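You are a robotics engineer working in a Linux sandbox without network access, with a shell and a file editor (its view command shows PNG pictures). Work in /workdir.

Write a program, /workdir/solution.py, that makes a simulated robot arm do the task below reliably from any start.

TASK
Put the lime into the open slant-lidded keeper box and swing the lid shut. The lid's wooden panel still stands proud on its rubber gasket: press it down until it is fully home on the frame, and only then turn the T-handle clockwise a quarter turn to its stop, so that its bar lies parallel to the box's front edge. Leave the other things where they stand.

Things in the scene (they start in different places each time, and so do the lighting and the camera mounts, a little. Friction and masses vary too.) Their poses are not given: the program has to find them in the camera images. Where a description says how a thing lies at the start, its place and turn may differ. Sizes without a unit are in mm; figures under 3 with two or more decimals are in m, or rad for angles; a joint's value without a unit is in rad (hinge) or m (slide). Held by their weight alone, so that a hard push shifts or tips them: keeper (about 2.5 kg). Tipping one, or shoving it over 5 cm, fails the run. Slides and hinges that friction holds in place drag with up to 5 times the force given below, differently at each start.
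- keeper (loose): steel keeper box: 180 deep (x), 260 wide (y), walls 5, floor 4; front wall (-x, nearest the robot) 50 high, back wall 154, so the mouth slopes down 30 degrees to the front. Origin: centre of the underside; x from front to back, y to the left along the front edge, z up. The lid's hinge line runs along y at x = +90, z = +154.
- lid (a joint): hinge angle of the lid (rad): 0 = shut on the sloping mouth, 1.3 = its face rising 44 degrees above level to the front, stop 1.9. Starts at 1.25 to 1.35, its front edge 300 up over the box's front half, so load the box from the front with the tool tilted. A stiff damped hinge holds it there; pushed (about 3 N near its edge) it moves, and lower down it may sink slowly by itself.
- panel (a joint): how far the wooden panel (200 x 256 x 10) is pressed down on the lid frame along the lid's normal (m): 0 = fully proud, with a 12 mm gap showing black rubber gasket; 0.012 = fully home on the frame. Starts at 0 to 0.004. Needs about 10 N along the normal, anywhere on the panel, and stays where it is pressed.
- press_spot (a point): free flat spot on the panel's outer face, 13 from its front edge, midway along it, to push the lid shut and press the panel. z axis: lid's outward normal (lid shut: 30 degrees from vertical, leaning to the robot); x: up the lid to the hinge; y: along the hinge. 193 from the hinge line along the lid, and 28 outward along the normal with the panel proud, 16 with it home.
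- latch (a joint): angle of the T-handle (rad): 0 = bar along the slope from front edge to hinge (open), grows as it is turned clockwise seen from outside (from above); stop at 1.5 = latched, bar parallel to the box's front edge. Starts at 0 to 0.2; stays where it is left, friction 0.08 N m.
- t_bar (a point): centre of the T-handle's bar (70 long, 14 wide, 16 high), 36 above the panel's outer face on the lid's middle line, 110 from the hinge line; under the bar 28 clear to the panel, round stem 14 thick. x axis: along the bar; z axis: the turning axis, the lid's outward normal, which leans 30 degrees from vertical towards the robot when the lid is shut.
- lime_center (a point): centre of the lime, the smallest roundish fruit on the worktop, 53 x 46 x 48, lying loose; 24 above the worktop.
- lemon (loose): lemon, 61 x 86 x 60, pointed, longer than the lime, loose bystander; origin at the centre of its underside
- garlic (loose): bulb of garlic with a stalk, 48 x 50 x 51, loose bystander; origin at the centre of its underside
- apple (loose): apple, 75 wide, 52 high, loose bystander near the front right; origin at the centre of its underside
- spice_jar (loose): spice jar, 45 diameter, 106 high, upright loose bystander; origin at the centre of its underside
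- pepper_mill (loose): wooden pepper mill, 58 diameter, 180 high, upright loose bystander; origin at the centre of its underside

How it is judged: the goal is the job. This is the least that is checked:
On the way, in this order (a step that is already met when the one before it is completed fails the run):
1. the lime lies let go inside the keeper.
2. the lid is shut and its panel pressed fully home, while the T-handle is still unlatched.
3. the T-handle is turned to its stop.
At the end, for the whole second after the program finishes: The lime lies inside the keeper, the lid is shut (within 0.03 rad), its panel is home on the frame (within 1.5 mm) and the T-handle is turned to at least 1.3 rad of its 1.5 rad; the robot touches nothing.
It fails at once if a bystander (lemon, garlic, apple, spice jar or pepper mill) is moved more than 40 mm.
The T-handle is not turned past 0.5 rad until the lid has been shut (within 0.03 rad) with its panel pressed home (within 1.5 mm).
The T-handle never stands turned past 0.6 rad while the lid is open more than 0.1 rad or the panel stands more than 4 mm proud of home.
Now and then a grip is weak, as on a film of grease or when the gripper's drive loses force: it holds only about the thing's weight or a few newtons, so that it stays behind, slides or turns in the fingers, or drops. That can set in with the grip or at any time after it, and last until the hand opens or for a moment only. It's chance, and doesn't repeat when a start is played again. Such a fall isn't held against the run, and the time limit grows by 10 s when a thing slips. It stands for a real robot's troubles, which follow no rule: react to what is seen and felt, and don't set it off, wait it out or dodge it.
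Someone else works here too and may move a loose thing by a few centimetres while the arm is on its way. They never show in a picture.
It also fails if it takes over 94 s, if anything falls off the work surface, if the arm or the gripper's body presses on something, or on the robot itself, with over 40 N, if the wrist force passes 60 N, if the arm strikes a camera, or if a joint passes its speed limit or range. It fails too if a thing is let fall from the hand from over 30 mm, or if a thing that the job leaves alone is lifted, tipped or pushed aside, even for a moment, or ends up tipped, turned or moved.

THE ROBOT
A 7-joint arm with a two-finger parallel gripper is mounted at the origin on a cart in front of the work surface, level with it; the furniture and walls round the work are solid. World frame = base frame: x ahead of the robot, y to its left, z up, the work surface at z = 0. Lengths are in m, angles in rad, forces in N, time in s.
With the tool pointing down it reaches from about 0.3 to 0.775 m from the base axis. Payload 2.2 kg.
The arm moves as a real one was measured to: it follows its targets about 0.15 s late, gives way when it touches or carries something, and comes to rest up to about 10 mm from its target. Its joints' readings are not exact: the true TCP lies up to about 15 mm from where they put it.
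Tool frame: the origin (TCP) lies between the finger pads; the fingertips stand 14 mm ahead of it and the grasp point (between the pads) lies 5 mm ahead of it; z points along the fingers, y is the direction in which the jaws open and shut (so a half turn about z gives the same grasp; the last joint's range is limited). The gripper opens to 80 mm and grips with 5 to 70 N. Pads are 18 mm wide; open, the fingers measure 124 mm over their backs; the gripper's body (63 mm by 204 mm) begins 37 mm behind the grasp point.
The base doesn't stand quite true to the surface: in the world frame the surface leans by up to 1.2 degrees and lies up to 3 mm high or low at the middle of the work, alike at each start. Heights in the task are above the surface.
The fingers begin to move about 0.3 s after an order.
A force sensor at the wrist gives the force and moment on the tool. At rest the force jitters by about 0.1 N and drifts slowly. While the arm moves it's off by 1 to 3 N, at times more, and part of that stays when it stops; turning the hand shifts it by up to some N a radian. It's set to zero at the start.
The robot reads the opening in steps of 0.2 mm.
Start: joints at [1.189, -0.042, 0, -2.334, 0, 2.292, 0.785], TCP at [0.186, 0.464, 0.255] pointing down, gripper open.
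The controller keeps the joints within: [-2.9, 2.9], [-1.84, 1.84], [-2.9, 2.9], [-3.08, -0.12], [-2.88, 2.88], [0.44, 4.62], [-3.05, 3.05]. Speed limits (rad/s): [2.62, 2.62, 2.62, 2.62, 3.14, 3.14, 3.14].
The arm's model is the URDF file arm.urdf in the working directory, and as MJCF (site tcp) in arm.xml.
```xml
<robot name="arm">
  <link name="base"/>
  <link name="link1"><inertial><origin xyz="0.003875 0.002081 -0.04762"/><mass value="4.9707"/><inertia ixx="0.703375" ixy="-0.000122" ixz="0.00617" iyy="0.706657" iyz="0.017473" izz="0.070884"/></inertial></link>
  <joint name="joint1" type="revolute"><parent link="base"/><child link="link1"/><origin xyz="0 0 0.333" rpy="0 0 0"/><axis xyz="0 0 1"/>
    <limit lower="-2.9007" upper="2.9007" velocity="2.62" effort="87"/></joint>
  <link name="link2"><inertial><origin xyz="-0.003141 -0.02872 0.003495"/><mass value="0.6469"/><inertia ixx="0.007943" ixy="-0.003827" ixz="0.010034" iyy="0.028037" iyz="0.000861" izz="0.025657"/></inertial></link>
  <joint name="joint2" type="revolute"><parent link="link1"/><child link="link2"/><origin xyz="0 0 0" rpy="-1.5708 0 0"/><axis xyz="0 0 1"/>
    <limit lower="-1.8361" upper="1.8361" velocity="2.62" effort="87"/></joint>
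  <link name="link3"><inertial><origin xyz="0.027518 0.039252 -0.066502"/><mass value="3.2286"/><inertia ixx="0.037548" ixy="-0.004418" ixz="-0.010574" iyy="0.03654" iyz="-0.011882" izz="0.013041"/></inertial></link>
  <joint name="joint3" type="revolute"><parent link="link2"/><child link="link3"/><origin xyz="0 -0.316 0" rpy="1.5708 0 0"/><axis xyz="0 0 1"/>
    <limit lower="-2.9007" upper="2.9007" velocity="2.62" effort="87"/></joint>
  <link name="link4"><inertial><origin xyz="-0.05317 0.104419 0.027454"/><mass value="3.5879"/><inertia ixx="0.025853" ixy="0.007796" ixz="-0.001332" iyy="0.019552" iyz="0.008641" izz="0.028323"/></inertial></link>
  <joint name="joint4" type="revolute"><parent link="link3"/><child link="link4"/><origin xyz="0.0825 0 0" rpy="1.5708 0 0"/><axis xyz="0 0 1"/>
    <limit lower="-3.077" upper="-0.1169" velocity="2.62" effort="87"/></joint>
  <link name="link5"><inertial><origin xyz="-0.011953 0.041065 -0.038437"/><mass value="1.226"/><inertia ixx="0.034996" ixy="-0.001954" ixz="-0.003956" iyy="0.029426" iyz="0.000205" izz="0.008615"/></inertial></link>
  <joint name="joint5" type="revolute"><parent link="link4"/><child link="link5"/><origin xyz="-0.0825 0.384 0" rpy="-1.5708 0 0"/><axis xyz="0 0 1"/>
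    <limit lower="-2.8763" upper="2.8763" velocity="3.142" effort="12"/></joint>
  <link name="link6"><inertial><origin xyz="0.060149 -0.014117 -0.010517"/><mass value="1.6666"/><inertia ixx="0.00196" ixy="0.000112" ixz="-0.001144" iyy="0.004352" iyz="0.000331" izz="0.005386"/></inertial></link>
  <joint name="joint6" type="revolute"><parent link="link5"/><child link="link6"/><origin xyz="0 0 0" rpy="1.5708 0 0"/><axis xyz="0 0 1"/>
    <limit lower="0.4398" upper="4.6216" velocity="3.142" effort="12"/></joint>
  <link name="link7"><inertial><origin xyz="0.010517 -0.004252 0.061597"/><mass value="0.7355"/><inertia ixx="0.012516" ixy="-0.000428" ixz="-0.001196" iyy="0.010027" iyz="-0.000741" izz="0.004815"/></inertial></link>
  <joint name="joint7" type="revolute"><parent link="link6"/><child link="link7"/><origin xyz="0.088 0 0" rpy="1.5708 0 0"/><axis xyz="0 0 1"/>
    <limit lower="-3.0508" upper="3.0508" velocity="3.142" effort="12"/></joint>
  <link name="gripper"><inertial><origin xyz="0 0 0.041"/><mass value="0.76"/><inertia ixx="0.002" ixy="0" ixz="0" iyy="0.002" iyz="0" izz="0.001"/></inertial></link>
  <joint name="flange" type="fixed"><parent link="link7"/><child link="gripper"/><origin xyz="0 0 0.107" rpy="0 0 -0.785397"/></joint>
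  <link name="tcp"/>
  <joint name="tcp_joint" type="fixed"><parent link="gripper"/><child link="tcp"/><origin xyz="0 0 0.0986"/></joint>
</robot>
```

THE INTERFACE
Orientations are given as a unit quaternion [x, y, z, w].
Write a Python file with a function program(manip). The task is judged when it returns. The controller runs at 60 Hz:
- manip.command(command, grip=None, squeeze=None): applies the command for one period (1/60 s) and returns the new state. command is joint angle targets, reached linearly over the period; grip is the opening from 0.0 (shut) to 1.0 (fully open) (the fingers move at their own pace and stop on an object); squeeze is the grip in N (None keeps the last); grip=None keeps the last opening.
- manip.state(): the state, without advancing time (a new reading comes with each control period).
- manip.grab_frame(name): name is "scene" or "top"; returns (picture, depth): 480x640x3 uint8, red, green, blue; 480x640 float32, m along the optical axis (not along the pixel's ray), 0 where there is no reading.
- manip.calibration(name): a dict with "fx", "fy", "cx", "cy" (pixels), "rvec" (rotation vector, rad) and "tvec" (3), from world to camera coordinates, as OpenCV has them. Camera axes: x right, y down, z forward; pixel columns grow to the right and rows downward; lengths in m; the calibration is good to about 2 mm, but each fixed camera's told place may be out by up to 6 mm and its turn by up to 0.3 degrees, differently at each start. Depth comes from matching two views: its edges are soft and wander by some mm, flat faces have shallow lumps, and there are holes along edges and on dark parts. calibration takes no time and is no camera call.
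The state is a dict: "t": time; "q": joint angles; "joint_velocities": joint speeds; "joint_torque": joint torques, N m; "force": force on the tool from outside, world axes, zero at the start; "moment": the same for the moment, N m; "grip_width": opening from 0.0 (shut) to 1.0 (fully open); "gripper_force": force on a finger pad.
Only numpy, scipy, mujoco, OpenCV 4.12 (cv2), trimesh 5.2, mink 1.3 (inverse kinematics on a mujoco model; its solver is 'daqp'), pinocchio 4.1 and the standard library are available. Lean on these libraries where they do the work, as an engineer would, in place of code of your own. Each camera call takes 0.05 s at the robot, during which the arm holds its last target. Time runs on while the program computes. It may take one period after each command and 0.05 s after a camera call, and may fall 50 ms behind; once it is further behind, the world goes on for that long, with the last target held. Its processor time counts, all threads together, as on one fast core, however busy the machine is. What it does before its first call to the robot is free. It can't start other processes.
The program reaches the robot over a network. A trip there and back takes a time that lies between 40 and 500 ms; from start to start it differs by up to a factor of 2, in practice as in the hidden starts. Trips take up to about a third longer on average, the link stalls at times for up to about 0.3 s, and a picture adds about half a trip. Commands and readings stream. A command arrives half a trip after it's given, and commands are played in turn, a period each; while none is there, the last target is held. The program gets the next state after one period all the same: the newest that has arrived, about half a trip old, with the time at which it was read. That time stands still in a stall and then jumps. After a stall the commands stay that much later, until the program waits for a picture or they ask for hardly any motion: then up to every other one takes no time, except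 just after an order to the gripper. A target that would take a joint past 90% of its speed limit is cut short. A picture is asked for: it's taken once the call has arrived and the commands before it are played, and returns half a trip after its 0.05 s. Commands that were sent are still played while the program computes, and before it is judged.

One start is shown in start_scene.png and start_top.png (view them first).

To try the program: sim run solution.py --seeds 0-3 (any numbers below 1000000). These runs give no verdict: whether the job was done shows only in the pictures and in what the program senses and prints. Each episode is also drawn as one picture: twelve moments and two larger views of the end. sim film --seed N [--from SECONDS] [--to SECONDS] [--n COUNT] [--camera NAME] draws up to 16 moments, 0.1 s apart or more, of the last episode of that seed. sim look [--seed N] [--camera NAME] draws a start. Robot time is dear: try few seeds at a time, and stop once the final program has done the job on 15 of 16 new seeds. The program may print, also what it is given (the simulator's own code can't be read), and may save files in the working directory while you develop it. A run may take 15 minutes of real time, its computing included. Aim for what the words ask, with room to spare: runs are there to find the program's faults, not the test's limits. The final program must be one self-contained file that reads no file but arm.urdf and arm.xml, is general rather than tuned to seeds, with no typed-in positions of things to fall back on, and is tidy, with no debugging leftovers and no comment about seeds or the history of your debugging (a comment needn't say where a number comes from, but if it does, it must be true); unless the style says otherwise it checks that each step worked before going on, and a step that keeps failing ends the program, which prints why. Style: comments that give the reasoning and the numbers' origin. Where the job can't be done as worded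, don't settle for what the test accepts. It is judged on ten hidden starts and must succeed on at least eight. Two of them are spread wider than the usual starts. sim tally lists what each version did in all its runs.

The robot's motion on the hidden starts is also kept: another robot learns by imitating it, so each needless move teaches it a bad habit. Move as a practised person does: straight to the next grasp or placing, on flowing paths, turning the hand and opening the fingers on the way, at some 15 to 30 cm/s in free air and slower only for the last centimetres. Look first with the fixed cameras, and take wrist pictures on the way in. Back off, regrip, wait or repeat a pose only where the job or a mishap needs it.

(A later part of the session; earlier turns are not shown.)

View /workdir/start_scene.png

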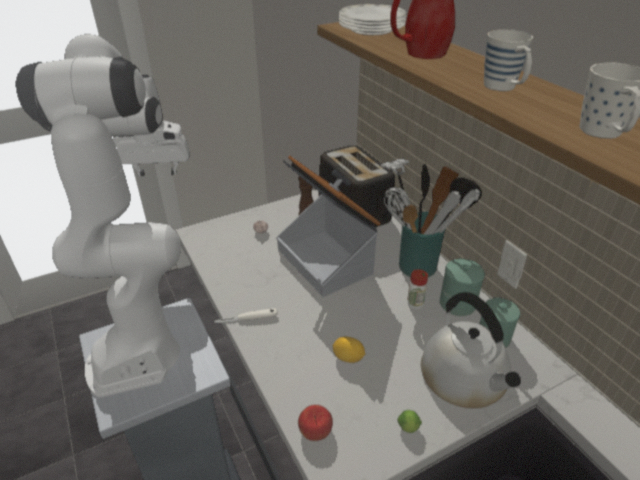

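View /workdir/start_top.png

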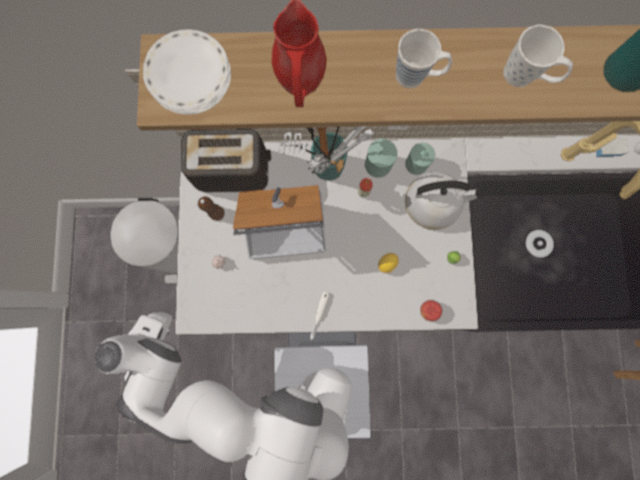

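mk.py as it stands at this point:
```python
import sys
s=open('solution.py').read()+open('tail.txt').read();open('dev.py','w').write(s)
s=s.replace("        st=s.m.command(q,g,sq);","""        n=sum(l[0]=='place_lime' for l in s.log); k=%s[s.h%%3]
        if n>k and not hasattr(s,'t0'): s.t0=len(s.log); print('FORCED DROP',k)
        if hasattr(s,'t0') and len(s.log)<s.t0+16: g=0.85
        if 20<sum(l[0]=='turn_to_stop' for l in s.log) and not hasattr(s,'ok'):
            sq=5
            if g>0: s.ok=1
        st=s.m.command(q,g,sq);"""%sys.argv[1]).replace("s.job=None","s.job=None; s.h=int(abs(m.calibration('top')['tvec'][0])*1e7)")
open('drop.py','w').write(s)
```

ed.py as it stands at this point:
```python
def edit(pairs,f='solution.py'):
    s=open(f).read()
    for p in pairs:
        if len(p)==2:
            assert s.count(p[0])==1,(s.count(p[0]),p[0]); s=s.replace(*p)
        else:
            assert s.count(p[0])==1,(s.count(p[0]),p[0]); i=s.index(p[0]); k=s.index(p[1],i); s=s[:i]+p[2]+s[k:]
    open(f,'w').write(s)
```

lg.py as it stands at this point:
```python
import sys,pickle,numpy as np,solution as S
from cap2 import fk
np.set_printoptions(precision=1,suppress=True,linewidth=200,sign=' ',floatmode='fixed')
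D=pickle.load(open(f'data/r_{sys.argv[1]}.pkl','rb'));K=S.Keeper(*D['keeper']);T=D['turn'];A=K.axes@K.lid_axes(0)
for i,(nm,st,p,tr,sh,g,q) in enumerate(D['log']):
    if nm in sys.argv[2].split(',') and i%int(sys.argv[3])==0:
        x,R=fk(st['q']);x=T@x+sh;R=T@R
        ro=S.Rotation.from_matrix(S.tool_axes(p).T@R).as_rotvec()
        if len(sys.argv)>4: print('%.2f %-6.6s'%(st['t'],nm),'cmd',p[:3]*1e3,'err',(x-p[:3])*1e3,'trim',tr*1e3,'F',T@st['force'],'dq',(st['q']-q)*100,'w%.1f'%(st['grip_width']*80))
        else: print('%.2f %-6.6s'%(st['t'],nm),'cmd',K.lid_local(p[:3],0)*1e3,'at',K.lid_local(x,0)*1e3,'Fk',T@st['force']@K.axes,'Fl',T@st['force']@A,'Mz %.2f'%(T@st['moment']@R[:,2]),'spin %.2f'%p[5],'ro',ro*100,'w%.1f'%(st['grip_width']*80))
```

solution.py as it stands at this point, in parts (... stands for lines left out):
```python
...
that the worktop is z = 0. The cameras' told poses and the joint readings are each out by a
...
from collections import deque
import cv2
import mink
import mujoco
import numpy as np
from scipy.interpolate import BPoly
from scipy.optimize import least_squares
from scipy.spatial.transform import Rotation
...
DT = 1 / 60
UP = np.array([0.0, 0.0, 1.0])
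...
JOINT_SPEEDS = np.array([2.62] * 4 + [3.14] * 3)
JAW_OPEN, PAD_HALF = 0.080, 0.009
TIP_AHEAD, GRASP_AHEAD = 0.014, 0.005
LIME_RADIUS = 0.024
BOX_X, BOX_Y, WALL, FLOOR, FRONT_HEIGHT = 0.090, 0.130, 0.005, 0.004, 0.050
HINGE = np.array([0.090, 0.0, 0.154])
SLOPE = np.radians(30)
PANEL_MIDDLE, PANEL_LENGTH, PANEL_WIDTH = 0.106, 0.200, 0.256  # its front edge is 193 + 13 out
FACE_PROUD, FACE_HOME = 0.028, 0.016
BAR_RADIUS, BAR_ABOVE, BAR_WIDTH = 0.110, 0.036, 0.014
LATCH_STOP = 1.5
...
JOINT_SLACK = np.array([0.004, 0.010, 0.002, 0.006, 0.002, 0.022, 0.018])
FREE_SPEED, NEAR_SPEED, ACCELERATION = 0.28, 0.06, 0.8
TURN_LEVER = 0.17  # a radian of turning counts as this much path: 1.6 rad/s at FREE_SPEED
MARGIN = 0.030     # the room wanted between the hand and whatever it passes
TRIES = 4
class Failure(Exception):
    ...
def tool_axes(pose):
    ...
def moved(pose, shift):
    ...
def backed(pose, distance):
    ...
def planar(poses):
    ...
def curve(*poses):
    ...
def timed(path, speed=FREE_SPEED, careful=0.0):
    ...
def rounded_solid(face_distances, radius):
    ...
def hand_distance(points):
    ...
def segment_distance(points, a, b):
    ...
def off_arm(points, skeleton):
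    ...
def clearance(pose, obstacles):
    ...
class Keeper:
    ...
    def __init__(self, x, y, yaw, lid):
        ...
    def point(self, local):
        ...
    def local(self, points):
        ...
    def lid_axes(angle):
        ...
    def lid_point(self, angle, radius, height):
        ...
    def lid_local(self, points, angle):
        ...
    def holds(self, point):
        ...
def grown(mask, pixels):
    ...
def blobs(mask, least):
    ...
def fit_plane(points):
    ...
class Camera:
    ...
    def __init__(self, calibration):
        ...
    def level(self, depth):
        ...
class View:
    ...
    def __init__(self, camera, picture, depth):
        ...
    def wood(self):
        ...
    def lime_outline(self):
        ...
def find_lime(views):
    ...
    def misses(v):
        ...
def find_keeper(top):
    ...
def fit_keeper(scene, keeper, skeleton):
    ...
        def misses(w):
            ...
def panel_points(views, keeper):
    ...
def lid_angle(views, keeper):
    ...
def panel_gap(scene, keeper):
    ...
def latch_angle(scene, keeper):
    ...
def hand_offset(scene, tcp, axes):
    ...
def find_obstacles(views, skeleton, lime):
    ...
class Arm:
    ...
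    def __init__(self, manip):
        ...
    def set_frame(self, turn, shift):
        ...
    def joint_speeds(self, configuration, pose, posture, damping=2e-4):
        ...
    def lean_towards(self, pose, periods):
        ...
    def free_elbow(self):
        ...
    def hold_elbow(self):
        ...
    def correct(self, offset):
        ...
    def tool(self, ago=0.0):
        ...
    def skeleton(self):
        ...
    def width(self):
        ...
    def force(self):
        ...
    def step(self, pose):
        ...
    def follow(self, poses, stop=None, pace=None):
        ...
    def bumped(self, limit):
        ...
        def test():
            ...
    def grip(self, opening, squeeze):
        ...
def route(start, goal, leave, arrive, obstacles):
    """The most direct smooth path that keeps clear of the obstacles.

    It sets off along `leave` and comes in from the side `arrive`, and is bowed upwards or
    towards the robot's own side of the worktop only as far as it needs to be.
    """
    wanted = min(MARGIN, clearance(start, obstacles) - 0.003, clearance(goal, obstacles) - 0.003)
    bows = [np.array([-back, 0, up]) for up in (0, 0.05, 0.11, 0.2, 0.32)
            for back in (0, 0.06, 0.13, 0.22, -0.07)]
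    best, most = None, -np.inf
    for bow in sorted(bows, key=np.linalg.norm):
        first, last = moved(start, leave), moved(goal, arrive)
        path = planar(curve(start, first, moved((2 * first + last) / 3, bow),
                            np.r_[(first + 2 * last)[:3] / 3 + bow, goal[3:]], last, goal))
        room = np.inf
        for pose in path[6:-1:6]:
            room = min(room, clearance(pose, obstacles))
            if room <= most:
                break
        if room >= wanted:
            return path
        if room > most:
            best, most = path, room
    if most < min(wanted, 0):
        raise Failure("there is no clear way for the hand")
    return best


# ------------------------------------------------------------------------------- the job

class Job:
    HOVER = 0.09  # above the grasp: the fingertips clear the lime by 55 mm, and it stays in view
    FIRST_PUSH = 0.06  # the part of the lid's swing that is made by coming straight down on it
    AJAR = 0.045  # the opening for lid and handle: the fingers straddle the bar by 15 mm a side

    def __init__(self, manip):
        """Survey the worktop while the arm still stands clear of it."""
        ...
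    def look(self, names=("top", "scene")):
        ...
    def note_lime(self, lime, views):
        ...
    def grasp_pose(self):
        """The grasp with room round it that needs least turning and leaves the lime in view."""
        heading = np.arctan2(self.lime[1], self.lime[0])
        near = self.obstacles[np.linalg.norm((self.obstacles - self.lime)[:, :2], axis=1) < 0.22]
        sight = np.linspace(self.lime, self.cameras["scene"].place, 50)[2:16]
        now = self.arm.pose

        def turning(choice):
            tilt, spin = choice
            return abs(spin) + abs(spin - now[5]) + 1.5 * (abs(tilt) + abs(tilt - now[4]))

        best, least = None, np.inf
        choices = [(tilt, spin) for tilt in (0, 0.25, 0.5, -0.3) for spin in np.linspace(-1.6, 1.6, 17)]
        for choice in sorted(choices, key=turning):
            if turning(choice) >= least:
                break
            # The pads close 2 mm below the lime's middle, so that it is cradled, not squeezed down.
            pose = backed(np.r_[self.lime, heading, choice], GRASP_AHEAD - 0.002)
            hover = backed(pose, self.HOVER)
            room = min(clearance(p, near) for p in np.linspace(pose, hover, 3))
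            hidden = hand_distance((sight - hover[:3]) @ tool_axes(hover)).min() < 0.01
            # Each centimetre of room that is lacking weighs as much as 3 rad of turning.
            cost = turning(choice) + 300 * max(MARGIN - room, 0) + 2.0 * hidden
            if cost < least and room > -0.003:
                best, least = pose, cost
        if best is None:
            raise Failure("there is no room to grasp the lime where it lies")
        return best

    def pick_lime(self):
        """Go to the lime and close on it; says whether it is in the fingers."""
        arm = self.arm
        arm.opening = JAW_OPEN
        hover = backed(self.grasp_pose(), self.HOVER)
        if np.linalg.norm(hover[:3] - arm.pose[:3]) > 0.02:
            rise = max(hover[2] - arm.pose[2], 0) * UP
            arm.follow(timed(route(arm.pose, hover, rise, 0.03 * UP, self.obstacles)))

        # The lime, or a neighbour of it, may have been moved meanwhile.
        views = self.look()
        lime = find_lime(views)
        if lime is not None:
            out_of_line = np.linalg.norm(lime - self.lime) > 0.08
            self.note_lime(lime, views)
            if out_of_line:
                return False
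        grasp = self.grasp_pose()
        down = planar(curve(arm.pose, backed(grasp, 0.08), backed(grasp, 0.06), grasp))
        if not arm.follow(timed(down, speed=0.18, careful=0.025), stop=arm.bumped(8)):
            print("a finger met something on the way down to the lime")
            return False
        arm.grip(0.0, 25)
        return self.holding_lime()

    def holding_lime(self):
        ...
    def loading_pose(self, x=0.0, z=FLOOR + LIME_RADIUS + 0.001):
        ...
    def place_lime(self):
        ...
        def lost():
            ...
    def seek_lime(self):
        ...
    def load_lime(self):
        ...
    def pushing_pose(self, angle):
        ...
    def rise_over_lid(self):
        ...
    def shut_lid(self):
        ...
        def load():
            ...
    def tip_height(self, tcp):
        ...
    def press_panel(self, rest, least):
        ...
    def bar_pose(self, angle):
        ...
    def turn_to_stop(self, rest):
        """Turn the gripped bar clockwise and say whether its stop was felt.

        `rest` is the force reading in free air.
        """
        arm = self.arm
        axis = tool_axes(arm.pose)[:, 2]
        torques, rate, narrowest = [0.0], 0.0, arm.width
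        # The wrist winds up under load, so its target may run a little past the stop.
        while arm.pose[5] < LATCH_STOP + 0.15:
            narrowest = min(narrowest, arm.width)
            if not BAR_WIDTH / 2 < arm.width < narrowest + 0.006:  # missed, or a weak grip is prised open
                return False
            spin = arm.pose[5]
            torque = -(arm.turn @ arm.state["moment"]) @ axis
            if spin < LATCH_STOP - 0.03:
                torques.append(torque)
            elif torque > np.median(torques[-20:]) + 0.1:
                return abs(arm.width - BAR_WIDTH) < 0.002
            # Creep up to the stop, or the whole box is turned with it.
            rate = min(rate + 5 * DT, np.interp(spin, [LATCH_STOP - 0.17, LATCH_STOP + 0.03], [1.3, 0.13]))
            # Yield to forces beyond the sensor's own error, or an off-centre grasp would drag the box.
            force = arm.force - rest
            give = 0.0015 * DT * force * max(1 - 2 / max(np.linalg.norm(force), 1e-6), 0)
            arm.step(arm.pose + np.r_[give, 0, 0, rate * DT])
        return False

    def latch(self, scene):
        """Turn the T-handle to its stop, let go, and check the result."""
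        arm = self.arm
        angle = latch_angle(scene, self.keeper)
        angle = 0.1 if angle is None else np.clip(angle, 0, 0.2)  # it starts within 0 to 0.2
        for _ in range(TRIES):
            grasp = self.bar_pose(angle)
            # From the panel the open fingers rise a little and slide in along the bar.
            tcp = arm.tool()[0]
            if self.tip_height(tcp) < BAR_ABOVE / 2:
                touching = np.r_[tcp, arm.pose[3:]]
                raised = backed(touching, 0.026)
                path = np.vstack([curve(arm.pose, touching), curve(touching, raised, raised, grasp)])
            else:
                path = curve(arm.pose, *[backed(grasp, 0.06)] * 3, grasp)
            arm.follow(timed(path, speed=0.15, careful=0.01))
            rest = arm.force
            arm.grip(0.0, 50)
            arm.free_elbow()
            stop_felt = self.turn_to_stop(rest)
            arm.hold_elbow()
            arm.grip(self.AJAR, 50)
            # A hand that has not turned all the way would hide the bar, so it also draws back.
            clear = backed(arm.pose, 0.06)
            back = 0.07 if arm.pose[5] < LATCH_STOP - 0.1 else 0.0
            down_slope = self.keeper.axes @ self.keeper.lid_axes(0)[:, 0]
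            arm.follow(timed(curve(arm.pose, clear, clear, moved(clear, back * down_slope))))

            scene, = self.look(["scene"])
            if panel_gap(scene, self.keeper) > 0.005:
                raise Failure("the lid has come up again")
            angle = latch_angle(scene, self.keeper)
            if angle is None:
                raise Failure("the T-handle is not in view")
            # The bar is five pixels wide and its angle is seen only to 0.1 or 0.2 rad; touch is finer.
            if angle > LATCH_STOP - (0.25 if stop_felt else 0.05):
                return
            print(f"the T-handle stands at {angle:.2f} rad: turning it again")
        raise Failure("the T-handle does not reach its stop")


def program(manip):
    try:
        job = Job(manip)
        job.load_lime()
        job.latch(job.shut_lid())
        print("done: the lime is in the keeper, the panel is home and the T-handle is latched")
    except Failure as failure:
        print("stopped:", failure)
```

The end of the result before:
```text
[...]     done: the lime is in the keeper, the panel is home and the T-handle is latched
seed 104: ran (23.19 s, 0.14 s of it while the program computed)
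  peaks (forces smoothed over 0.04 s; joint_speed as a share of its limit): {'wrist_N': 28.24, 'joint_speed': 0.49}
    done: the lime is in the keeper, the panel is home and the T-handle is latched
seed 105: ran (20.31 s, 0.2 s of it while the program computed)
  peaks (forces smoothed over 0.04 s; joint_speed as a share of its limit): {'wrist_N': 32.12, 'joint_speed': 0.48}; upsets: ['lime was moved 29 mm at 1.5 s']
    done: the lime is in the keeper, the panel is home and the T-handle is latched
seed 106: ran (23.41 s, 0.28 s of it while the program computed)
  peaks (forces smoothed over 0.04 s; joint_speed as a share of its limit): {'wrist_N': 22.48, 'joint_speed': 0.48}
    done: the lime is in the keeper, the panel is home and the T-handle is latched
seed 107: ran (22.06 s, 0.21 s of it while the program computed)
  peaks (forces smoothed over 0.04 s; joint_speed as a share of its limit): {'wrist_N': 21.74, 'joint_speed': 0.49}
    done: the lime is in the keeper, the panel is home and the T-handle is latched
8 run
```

```bash
cd /workdir; sim film --seed 102 --from 3.4 --to 8.5 --n 12; python mk.py "(15,70,125)"; sed -i 's/^        job.latch(job.shut_lid())$//' dev.py; sim run dev.py --seeds 102; ls -t pics | head -3
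```

```text
picture: /workdir/pics/part_1_102.png
seed 102: ran (15.37 s, 0.25 s of it while the program computed)
  peaks (forces smoothed over 0.04 s; joint_speed as a share of its limit): {'wrist_N': 2.91, 'joint_speed': 0.51}; upsets: ['lime was moved 26 mm at 3.7 s']
  printed:
    start keeper [543.9  81.6] -0.091 lid 1.25 lime [ 375.  -437.3]
    4.8 pick_lime dhand [ 5.2  9.9 -2. ] keeper [544.1  83.1] -0.086 err [-5.6  2.5 -6. ]
           find_lime [ 351.5 -429.1   24. ]
    5.9 grip 0.94s w 42.8 err [-3.4  1.9 -1.6] F [0.7 0.2 0.1] ang [-0.88, 0.0, 0.2]
    9.7 place_lime dhand [-11.1  -8.7   1.9] keeper [543.2  81.1] -0.085 err [-6.9  3.2  1.3]
    10.9 grip 0.68s w 67.6 err [-2.6 -0.6 -0.8] F [ 0.1  0.6 -0.1] ang [0.16, 0.62, 0.2]
    14.0 load_lime dhand [-4.3  6.1 -0.9] keeper [544.3  82.3] -0.085 err [ 4.1  0.  -8.1]
           lid_angle 1.24
           find_lime [515.3  96.4  24. ]
    done: the lime is in the keeper, the panel is home and the T-handle is latched
    log 343435
seed 102 drawn, picture: /workdir/pics/film_48_102.png
1 run
film_48_102.png
part_1_102.png
film_47_107.png
```

View /workdir/pics/part_1_102.png

View /workdir/pics/film_47_102.png

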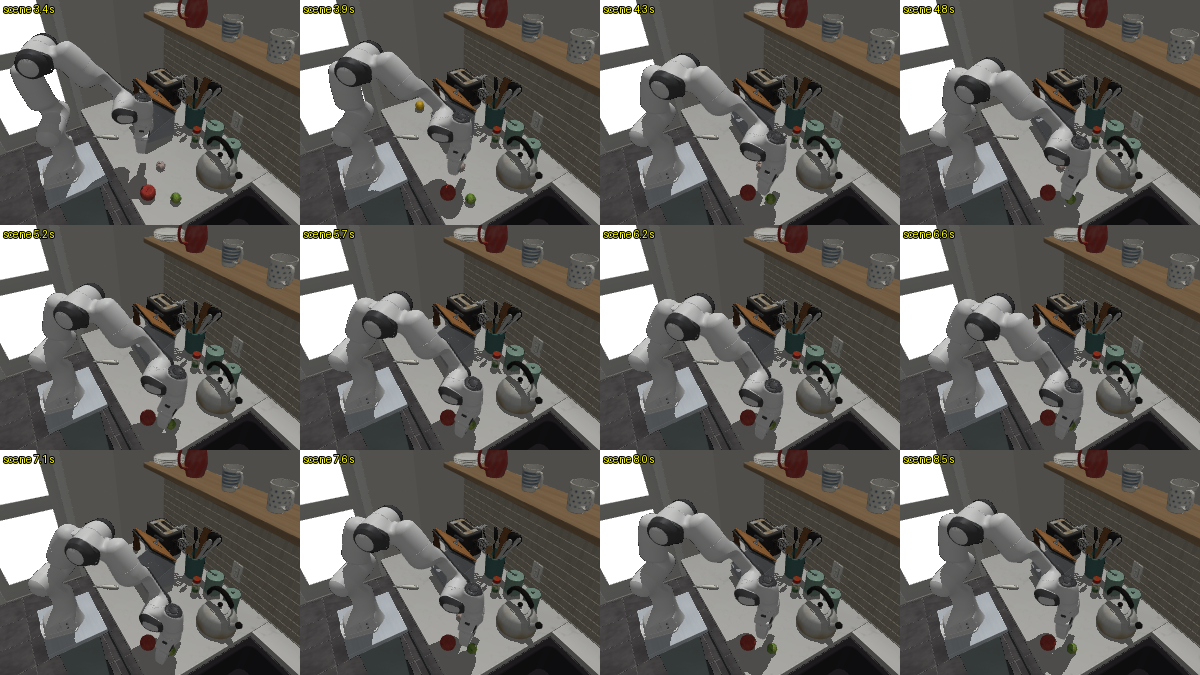

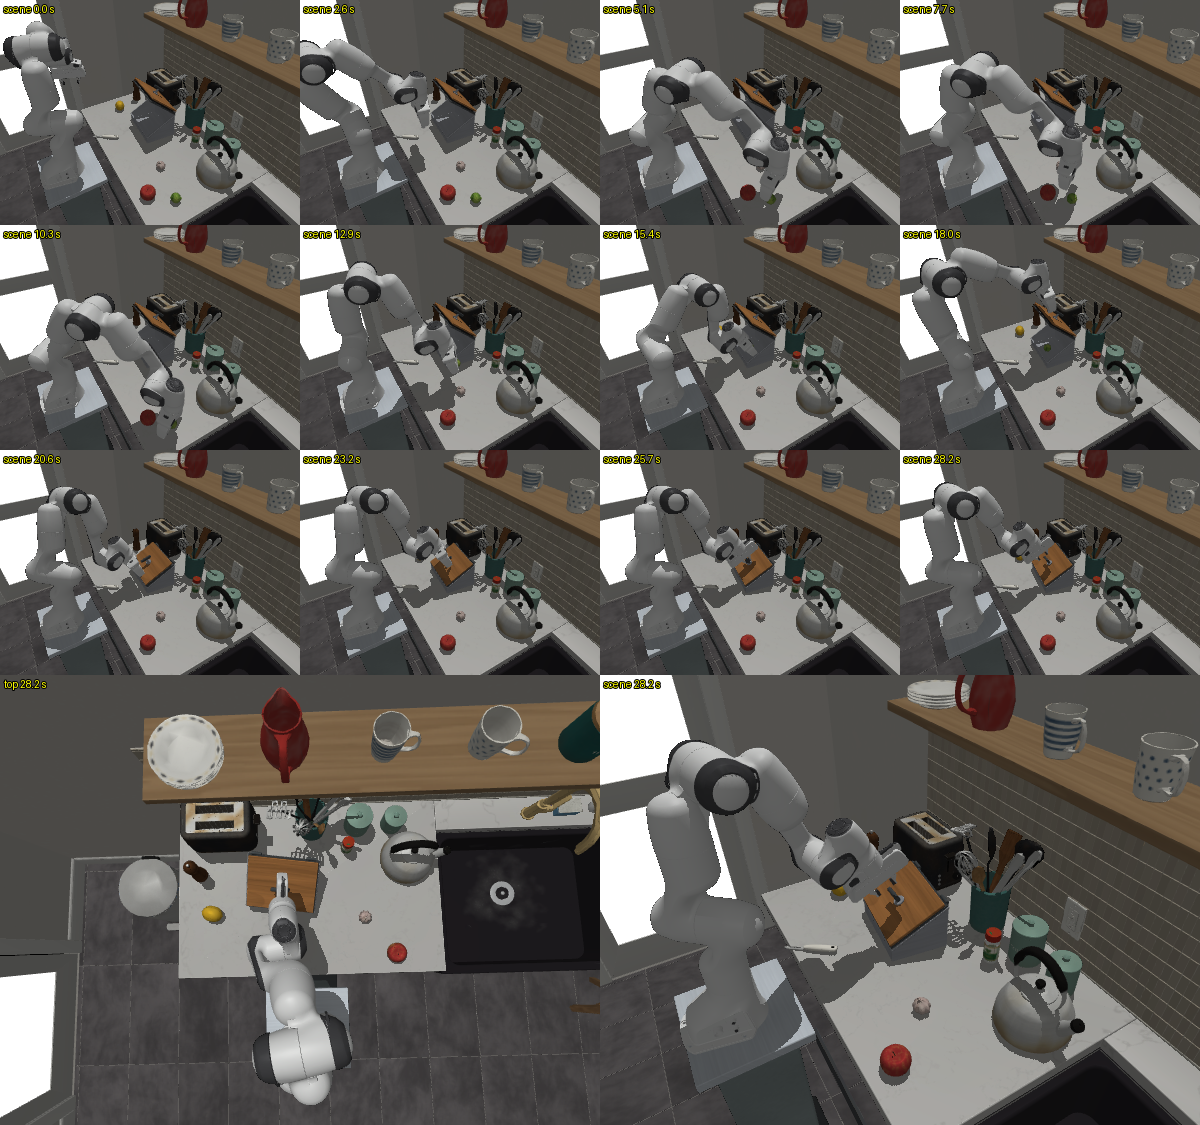

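```bash
cd /workdir; python - <<'E'
from ed import edit
edit([
('that needs least turning and leaves the lime in view."""','that needs least turning of the hand."""'),
('        sight = np.linspace(self.lime, self.cameras["scene"].place, 50)[2:16]\n',''),
('''            hover = backed(pose, self.HOVER)
            room = min(clearance(p, near) for p in np.linspace(pose, hover, 3))
            hidden = hand_distance((sight - hover[:3]) @ tool_axes(hover)).min() < 0.01
''','''            room = min(clearance(p, near) for p in np.linspace(pose, backed(pose, self.HOVER), 3))
'''),
(' + 2.0 * hidden',''),
('    def pick_lime(self):','''    def up_to_lookout(self, path):
        """The path to above the lime, cut off before the hand hides it from the scene camera.

        With 50 mm between the hand and the line of sight, a lime that has been moved by a few
        centimetres still shows.
        """
        sight = np.linspace(self.lime, self.cameras["scene"].place, 80)[:30]
        for end in range(len(path), 1, -1):
            pose = path[end - 1]
            in_view = hand_distance((sight - pose[:3]) @ tool_axes(pose)).min() > 0.05
            if in_view or np.linalg.norm(pose[:3] - path[-1, :3]) > 0.10:
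                break
        return path[:end]

    def pick_lime(self):'''),
('''            arm.follow(timed(route(arm.pose, hover, rise, 0.03 * UP, self.obstacles)))
''','''            path = route(arm.pose, hover, rise, 0.03 * UP, self.obstacles)
            arm.follow(timed(self.up_to_lookout(path)))
'''),
('''        down = planar(curve(arm.pose, backed(grasp, 0.08), backed(grasp, 0.06), grasp))
''','''        hover = backed(grasp, self.HOVER)
        down = planar(curve(arm.pose, hover, hover, grasp))
'''),
('the fingertips clear the lime by 55 mm, and it stays in view','the fingertips clear the lime by 55 mm'),
('''            # The bar is five pixels wide and its angle is seen only to 0.1 or 0.2 rad; touch is finer.''','''            # The bar is five pixels wide, so its angle is seen only to 0.1 or 0.2 rad.'''),
])
s=open('solution.py').read()
a='''            if not BAR_WIDTH / 2 < arm.width < narrowest + 0.006:  # missed, or a weak grip is prised open
                return False
'''
assert a in s
open('solution.py','w').write(s.replace(a,'''            if not BAR_WIDTH / 2 < arm.width < narrowest + 0.006:
                return False  # the bar was missed, or is prising a weak grip open
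'''))
E
OMP_NUM_THREADS=1 python off.py | grep grasp | cut -c1-100; sim run solution.py --seeds 102 | grep -v "drawn\|printed"; sim run solution.py --seeds 200-207 | grep -v "drawn\|printed"
```

```text
    grasp [-0.7203  0.      0.    ] t 0.003 clear [0.03   0.0307 0.0106 0.0395] 303 522 637 v [0.8 1
    grasp [-0.3368  0.      0.    ] t 0.002 clear [0.0462 0.0464 0.0157 0.0381] 250 426 541 v [0.7 1
    grasp [-0.6273  0.      0.    ] t 0.002 clear [0.029  0.0287 0.0117 0.0402] 286 489 604 v [0.8 1
    grasp [0.6586 0.25   0.    ] t 0.006 clear [0.0315 0.0317 0.0172 0.0446] 166 356 471 v [0.6 1.2 
    grasp [-0.3691  0.      0.2   ] t 0.003 clear [0.0298 0.0297 0.013  0.0446] 256 435 550 v [0.7 1
    grasp [-0.7813  0.      0.    ] t 0.003 clear [0.0467 0.0469 0.0108 0.0404] 307 542 657 v [0.7 1
    grasp [-0.5033  0.25   -0.2   ] t 0.013 clear [0.0317 0.032  0.0168 0.0398] 284 477 592 v [0.7 1
    grasp [0.8922 0.     0.    ] t 0.002 clear [0.0964 0.0611 0.0132 0.042 ] 138 329 444 v [0.5 1.1 
    grasp [-0.4472  0.      0.    ] t 0.002 clear [0.0363 0.056  0.0174 0.0417] 259 432 547 v [0.8 1
    grasp [-0.5072  0.      0.    ] t 0.002 clear [0.0368 0.035  0.0122 0.0346] 286 481 595 v [0.8 1
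    grasp [-0.8694  0.      0.    ] t 0.002 clear [0.0326 0.0342 0.0128 0.0419] 302 534 648 v [0.8 1
    grasp [0.7148 0.     0.    ] t 0.002 clear [0.0639 0.0414 0.0076 0.0441] 149 320 435 v [0.5 1.2 
seed 102: ran (24.02 s)
  peaks (forces smoothed over 0.04 s; joint_speed as a share of its limit): {'wrist_N': 27.08, 'joint_speed': 0.51}; upsets: ['lime was moved 26 mm at 3.5 s']
    done: the lime is in the keeper, the panel is home and the T-handle is latched
1 run
seed 200: ran (27.8 s, 0.07 s of it while the program computed)
  peaks (forces smoothed over 0.04 s; joint_speed as a share of its limit): {'wrist_N': 30.24, 'joint_speed': 0.49}
    the T-handle stands at 1.37 rad: turning it again
    done: the lime is in the keeper, the panel is home and the T-handle is latched
seed 201: ran (22.82 s, 0.07 s of it while the program computed)
  peaks (forces smoothed over 0.04 s; joint_speed as a share of its limit): {'wrist_N': 22.72, 'joint_speed': 0.48}
    done: the lime is in the keeper, the panel is home and the T-handle is latched
seed 202: ran (24.0 s, 0.07 s of it while the program computed)
  peaks (forces smoothed over 0.04 s; joint_speed as a share of its limit): {'wrist_N': 23.6, 'joint_speed': 0.5}
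    done: the lime is in the keeper, the panel is home and the T-handle is latched
seed 203: ran (26.02 s, 0.23 s of it while the program computed)
  peaks (forces smoothed over 0.04 s; joint_speed as a share of its limit): {'wrist_N': 29.21, 'joint_speed': 0.49}; upsets: ['lime was moved 23 mm at 1.6 s']
    the lime is not in the keeper: looking for it
    done: the lime is in the keeper, the panel is home and the T-handle is latched
seed 204: ran (22.97 s, 0.07 s of it while the program computed)
  peaks (forces smoothed over 0.04 s; joint_speed as a share of its limit): {'wrist_N': 28.98, 'joint_speed': 0.49}
    done: the lime is in the keeper, the panel is home and the T-handle is latched
seed 205: ran (23.48 s, 0.14 s of it while the program computed)
  peaks (forces smoothed over 0.04 s; joint_speed as a share of its limit): {'wrist_N': 38.08, 'joint_speed': 0.49}; upsets: ['lime was moved 21 mm at 3.5 s']
    done: the lime is in the keeper, the panel is home and the T-handle is latched
seed 206: ran (22.52 s, 0.08 s of it while the program computed)
  peaks (forces smoothed over 0.04 s; joint_speed as a share of its limit): {'wrist_N': 24.2, 'joint_speed': 0.53}; upsets: ['lime was moved 22 mm at 3.4 s']
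    done: the lime is in the keeper, the panel is home and the T-handle is latched
seed 207: ran (23.07 s, 0.08 s of it while the program computed)
  peaks (forces smoothed over 0.04 s; joint_speed as a share of its limit): {'wrist_N': 34.89, 'joint_speed': 0.5}; upsets: ['lime was moved 16 mm at 3.0 s']
    done: the lime is in the keeper, the panel is home and the T-handle is latched
8 run
```

```bash
cd /workdir; sim film --seed 203 --from 1.2 --to 5.6 --n 12; python mk.py "(15,70,125)"; sim run dev.py --seeds 200,203 | tee o.txt | grep -v drawn; H=($(grep " log " o.txt | awk '{print $2}')); python lg.py ${H[0]} turn_to_stop 5 | cut -c1-12,95-170 | sed -n 8,36p
python - <<E
import pickle,cv2,numpy as np,solution as S
D=pickle.load(open('data/r_${H[1]}.pkl','rb'));o=[]
for n,f,st in D['frames'][2:4]:
    sl=np.s_[150:350,130:330] if n=='top' else np.s_[110:310,150:350]
    o.append(cv2.resize(f[0][sl][...,::-1],(800,800),interpolation=cv2.INTER_NEAREST))
cv2.imwrite('a.png',np.hstack(o))
E
```

View /workdir/a.png

```text
picture: /workdir/pics/part_2_203.png
seed 200: ran (28.72 s, 0.46 s of it while the program computed)
  peaks (forces smoothed over 0.04 s; joint_speed as a share of its limit): {'wrist_N': 30.59, 'joint_speed': 0.49}
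  printed:
    start keeper [570.6  90.1] -0.131 lid 1.32 lime [ 456.3 -434. ]
    4.4 pick_lime dhand [1.2 9.3 7.4] keeper [570.6  89.9] -0.131 err [-1.4 -2.2 -5.9]
           find_lime [ 456.5 -434.3   24. ]
    6.0 grip 0.87s w 43.2 err [-2.2 -0.  -0.5] F [-0.4 -0.1 -0.5] ang [-0.76, 0.0, -0.2]
    9.7 place_lime dhand [-7.3 -7.  -3.5] keeper [571.9  89.2] -0.116 err [-6.4  3.4  2.1]
    10.9 grip 0.67s w 67.6 err [-4.3 -1.3 -1.6] F [1.1 0.4 0.3] ang [0.17, 0.63, 0.23]
    13.8 load_lime dhand [-4.7  4.3  1.9] keeper [570.5  90.5] -0.128 err [  2.4  -0.6 -11. ]
           lid_angle 1.3
           find_lime [529.5  82.5  24. ]
    17.6 shut_lid dhand [ 1.9 -4.8 -2.8] keeper [570.5  89.9] -0.137 err [ 6.2 -0.1 26.9]
           panel_gap -1.72
           latch_angle 0.14
    18.6 grip 1.16s w 13.7 err [ 0.9  1.9 -0.8] F [0.5 1.9 1.1] ang [-0.14, 0.52, 0.14]
    21.9 grip 0.72s w 42.6 err [ 2.1 -0.  -4.4] F [ 1.5 -0.1  0.2] ang [-0.14, 0.52, 1.62]
    23.3 latch dhand [ 0.9  2.  -0.3] keeper [570.5  88.2] -0.201 err [ 11.4  -3.  -14.3]
           panel_gap -1.88
           latch_angle 1.21
    the T-handle stands at 1.21 rad: turning it again
    24.4 grip 0.77s w 17.8 err [-0.9 -1.5 -2.5] F [ 1.5 -0.  -2.8] ang [-0.2, 0.52, 1.21]
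    25.7 grip 0.86s w 42.1 err [-0.7  0.9 -1. ] F [1.2 0.  0.1] ang [-0.2, 0.52, 1.52]
    27.3 latch dhand [ 0.3 -1.1 -0.9] keeper [570.5  87.7] -0.248 err [ 12.2  -3.9 -15.4]
           panel_gap -3.54
           latch_angle 1.39
    done: the lime is in the keeper, the panel is home and the T-handle is latched
    log 325367
seed 203: ran (20.91 s, 0.26 s of it while the program computed)
  peaks (forces smoothed over 0.04 s; joint_speed as a share of its limit): {'wrist_N': 27.53, 'joint_speed': 0.49}; upsets: ['lime was moved 23 mm at 1.6 s']
  printed:
    start keeper [588.4  50.4] -0.100 lid 1.31 lime [504.8 390.1]
    2.2 pick_lime dhand [-2.6  5.2  3.4] keeper [587.6  50.7] -0.111 err [ 1.5 -4.4 -5.5]
           find_lime [493.8 409.7  24. ]
    3.3 grip 0.83s w 46.9 err [-2.3  0.4 -0.5] F [-0.9  0.6 -0.5] ang [0.69, 0.0, 0.0]
    6.2 place_lime dhand [-1.2 -0.2 -1.8] keeper [589.6  50.3] -0.109 err [-8.7 -5.5 -1.9]
    7.5 grip 0.62s w 67.8 err [-2.7 -1.8 -0.9] F [ 0.6  1.9 -0.4] ang [0.09, 0.62, 0.17]
    10.3 load_lime dhand [-1.5  1.3  2.8] keeper [589.3  50.2] -0.103 err [  2.3  -0.  -11.3]
           lid_angle 1.31
           find_lime [618.6  50.2  24. ]
    13.8 shut_lid dhand [ 0.8 -4.5 -2.5] keeper [589.3  51.2] -0.112 err [ 4.6 -1.5 25.6]
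           panel_gap -0.62
           latch_angle 0.02
    15.0 grip 0.85s w 13.9 err [-0.6  1.6  0.6] F [-0.   3.4  0.5] ang [-0.11, 0.52, 0.02]
    17.9 grip 0.89s w 42.6 err [-0.5 -0.5 -2.1] F [2.7 1.7 0.4] ang [-0.11, 0.52, 1.61]
    19.5 latch dhand [-1.   2.9 -3.7] keeper [589.3  50.7] -0.189 err [  9.   -1.3 -10.8]
           panel_gap -1.99
           latch_angle 1.53
    done: the lime is in the keeper, the panel is home and the T-handle is latched
    log 98292
2 run
20.39 turn_t 3.5] Mz -0.41 spin 0.76 ro [ -0.2   0.3 -35.5] w13.7
20.48 turn_t 5.0] Mz -0.42 spin 0.87 ro [ -0.2   0.3 -36.1] w13.7
20.56 turn_t 2.3] Mz -0.41 spin 0.98 ro [ -0.3   0.4 -36.3] w13.7
20.63 turn_t 2.0] Mz -0.41 spin 1.09 ro [ -0.3   0.4 -37.5] w13.7
20.72 turn_t 1.0] Mz -0.40 spin 1.20 ro [ -0.3   0.4 -37.6] w13.7
20.81 turn_t 2.3] Mz -0.39 spin 1.30 ro [ -0.3   0.4 -36.6] w13.7
20.88 turn_t 2.2] Mz -0.40 spin 1.40 ro [ -0.4   0.5 -36.6] w13.7
20.98 turn_t 1.2] Mz -0.39 spin 1.46 ro [ -0.4   0.5 -30.7] w13.7
21.06 turn_t 1.5] Mz -0.37 spin 1.50 ro [ -0.4   0.5 -23.7] w13.7
21.13 turn_t 1.1] Mz -0.35 spin 1.52 ro [ -0.5   0.6 -17.9] w13.7
21.22 turn_t 0.1] Mz -0.35 spin 1.53 ro [ -0.5   0.6 -12.5] w13.7
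21.31 turn_t 1.0] Mz -0.34 spin 1.54 ro [-0.5  0.6 -8.6] w13.7
21.39 turn_t 0.9] Mz -0.35 spin 1.55 ro [-0.5  0.6 -6.7] w13.7
21.48 turn_t 0.2] Mz -0.35 spin 1.57 ro [-0.5  0.6 -5.8] w13.7
21.55 turn_t 0.1] Mz -0.35 spin 1.58 ro [-0.5  0.6 -5.5] w13.7
21.64 turn_t 0.1] Mz -0.38 spin 1.59 ro [-0.5  0.6 -5.2] w13.7
21.73 turn_t-2.0] Mz -0.48 spin 1.60 ro [-0.5  0.6 -5.3] w13.7
21.81 turn_t-1.9] Mz -0.45 spin 1.61 ro [-0.5  0.6 -5.3] w13.7
25.19 turn_t-3.2] Mz 0.31 spin 1.21 ro [-0.9 -2.3  0.4] w17.8
25.27 turn_t-3.1] Mz 0.30 spin 1.25 ro [-0.9 -2.3 -2.9] w17.8
25.36 turn_t-4.2] Mz 0.33 spin 1.32 ro [-1.0 -2.0 -9.6] w17.5
25.38 turn_t-3.1] Mz 0.28 spin 1.41 ro [ -1.0  -1.8 -18.4] w17.5
25.38 turn_t-3.1] Mz 0.28 spin 1.47 ro [ -1.1  -1.8 -24.1] w17.5
25.61 turn_t-3.7] Mz 0.22 spin 1.50 ro [ -0.8  -0.7 -19.7] w15.9
25.68 turn_t-4.3] Mz 0.26 spin 1.52 ro [ -0.8  -0.7 -20.3] w15.5
```

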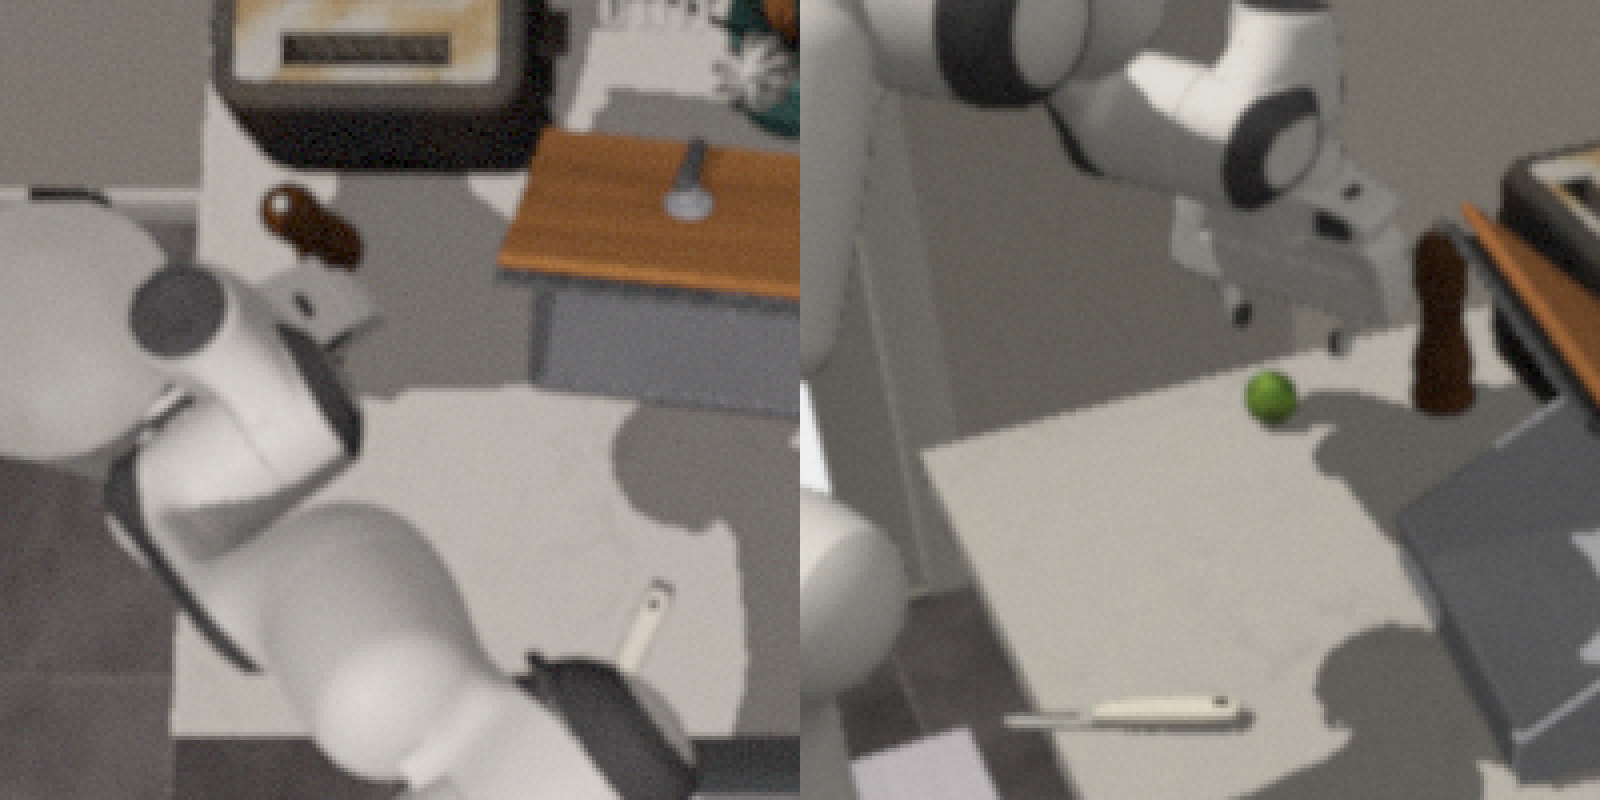

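View /workdir/pics/part_2_203.png

```bash
cd /workdir; cat > an3.py <<'E'
import pickle,glob,cv2,numpy as np,solution as S
ims=[]
for f in sorted(glob.glob('data/r_*')):
    D=pickle.load(open(f,'rb'));K=S.Keeper(*D['keeper'])
    tt=[l[1]['t'] for l in D['log'] if l[0]=='turn_to_stop']
    if not tt or '36142' in f: continue
    c=S.Camera(D['cal']['scene']);c.axes,c.place=D['cams']['scene']
    for n,fr,st in D['frames']:
        if n!='scene' or st['t']<tt[0]: continue
        v=S.View(c,*fr);cal=D['cal']['scene']
        r,y=np.mgrid[-.06:.06:.0005,.06:-.06:-.0005]
        P=(np.dstack([r+.11,y,0*r+.056])@K.lid_axes(0).T+S.HINGE)@K.axes.T+K.origin;p=(P-c.place)@c.axes
        im=cv2.remap(fr[0],(p[...,0]/p[...,2]*cal['fx']+cal['cx']).astype('f4'),(p[...,1]/p[...,2]*cal['fy']+cal['cy']).astype('f4'),cv2.INTER_CUBIC)[...,::-1].copy()
        l=K.lid_local(v.points[(v.depth>0)&(v.points[...,2]<.194)&~v.wood()],0)-[.11,0,.052]
        for b in l[(np.hypot(l[:,0],l[:,1])<.045)&(abs(l[:,2])<.015)]: cv2.circle(im,(int(120-b[1]*2000),int(120+b[0]*2000)),1,(0,255,0) if b[2]>0 else (255,255,0),-1)
        a=S.latch_angle(v,K);cv2.putText(im,f[7:13]+' %s'%(a and round(a,2)),(3,14),0,.5,(255,255,255));ims.append(im)
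while len(ims)%7: ims.append(ims[0]*0)
cv2.imwrite('a.png',np.vstack([np.hstack(ims[i:i+7]) for i in range(0,len(ims),7)]))
E
python an3.py
```

View /workdir/a.png

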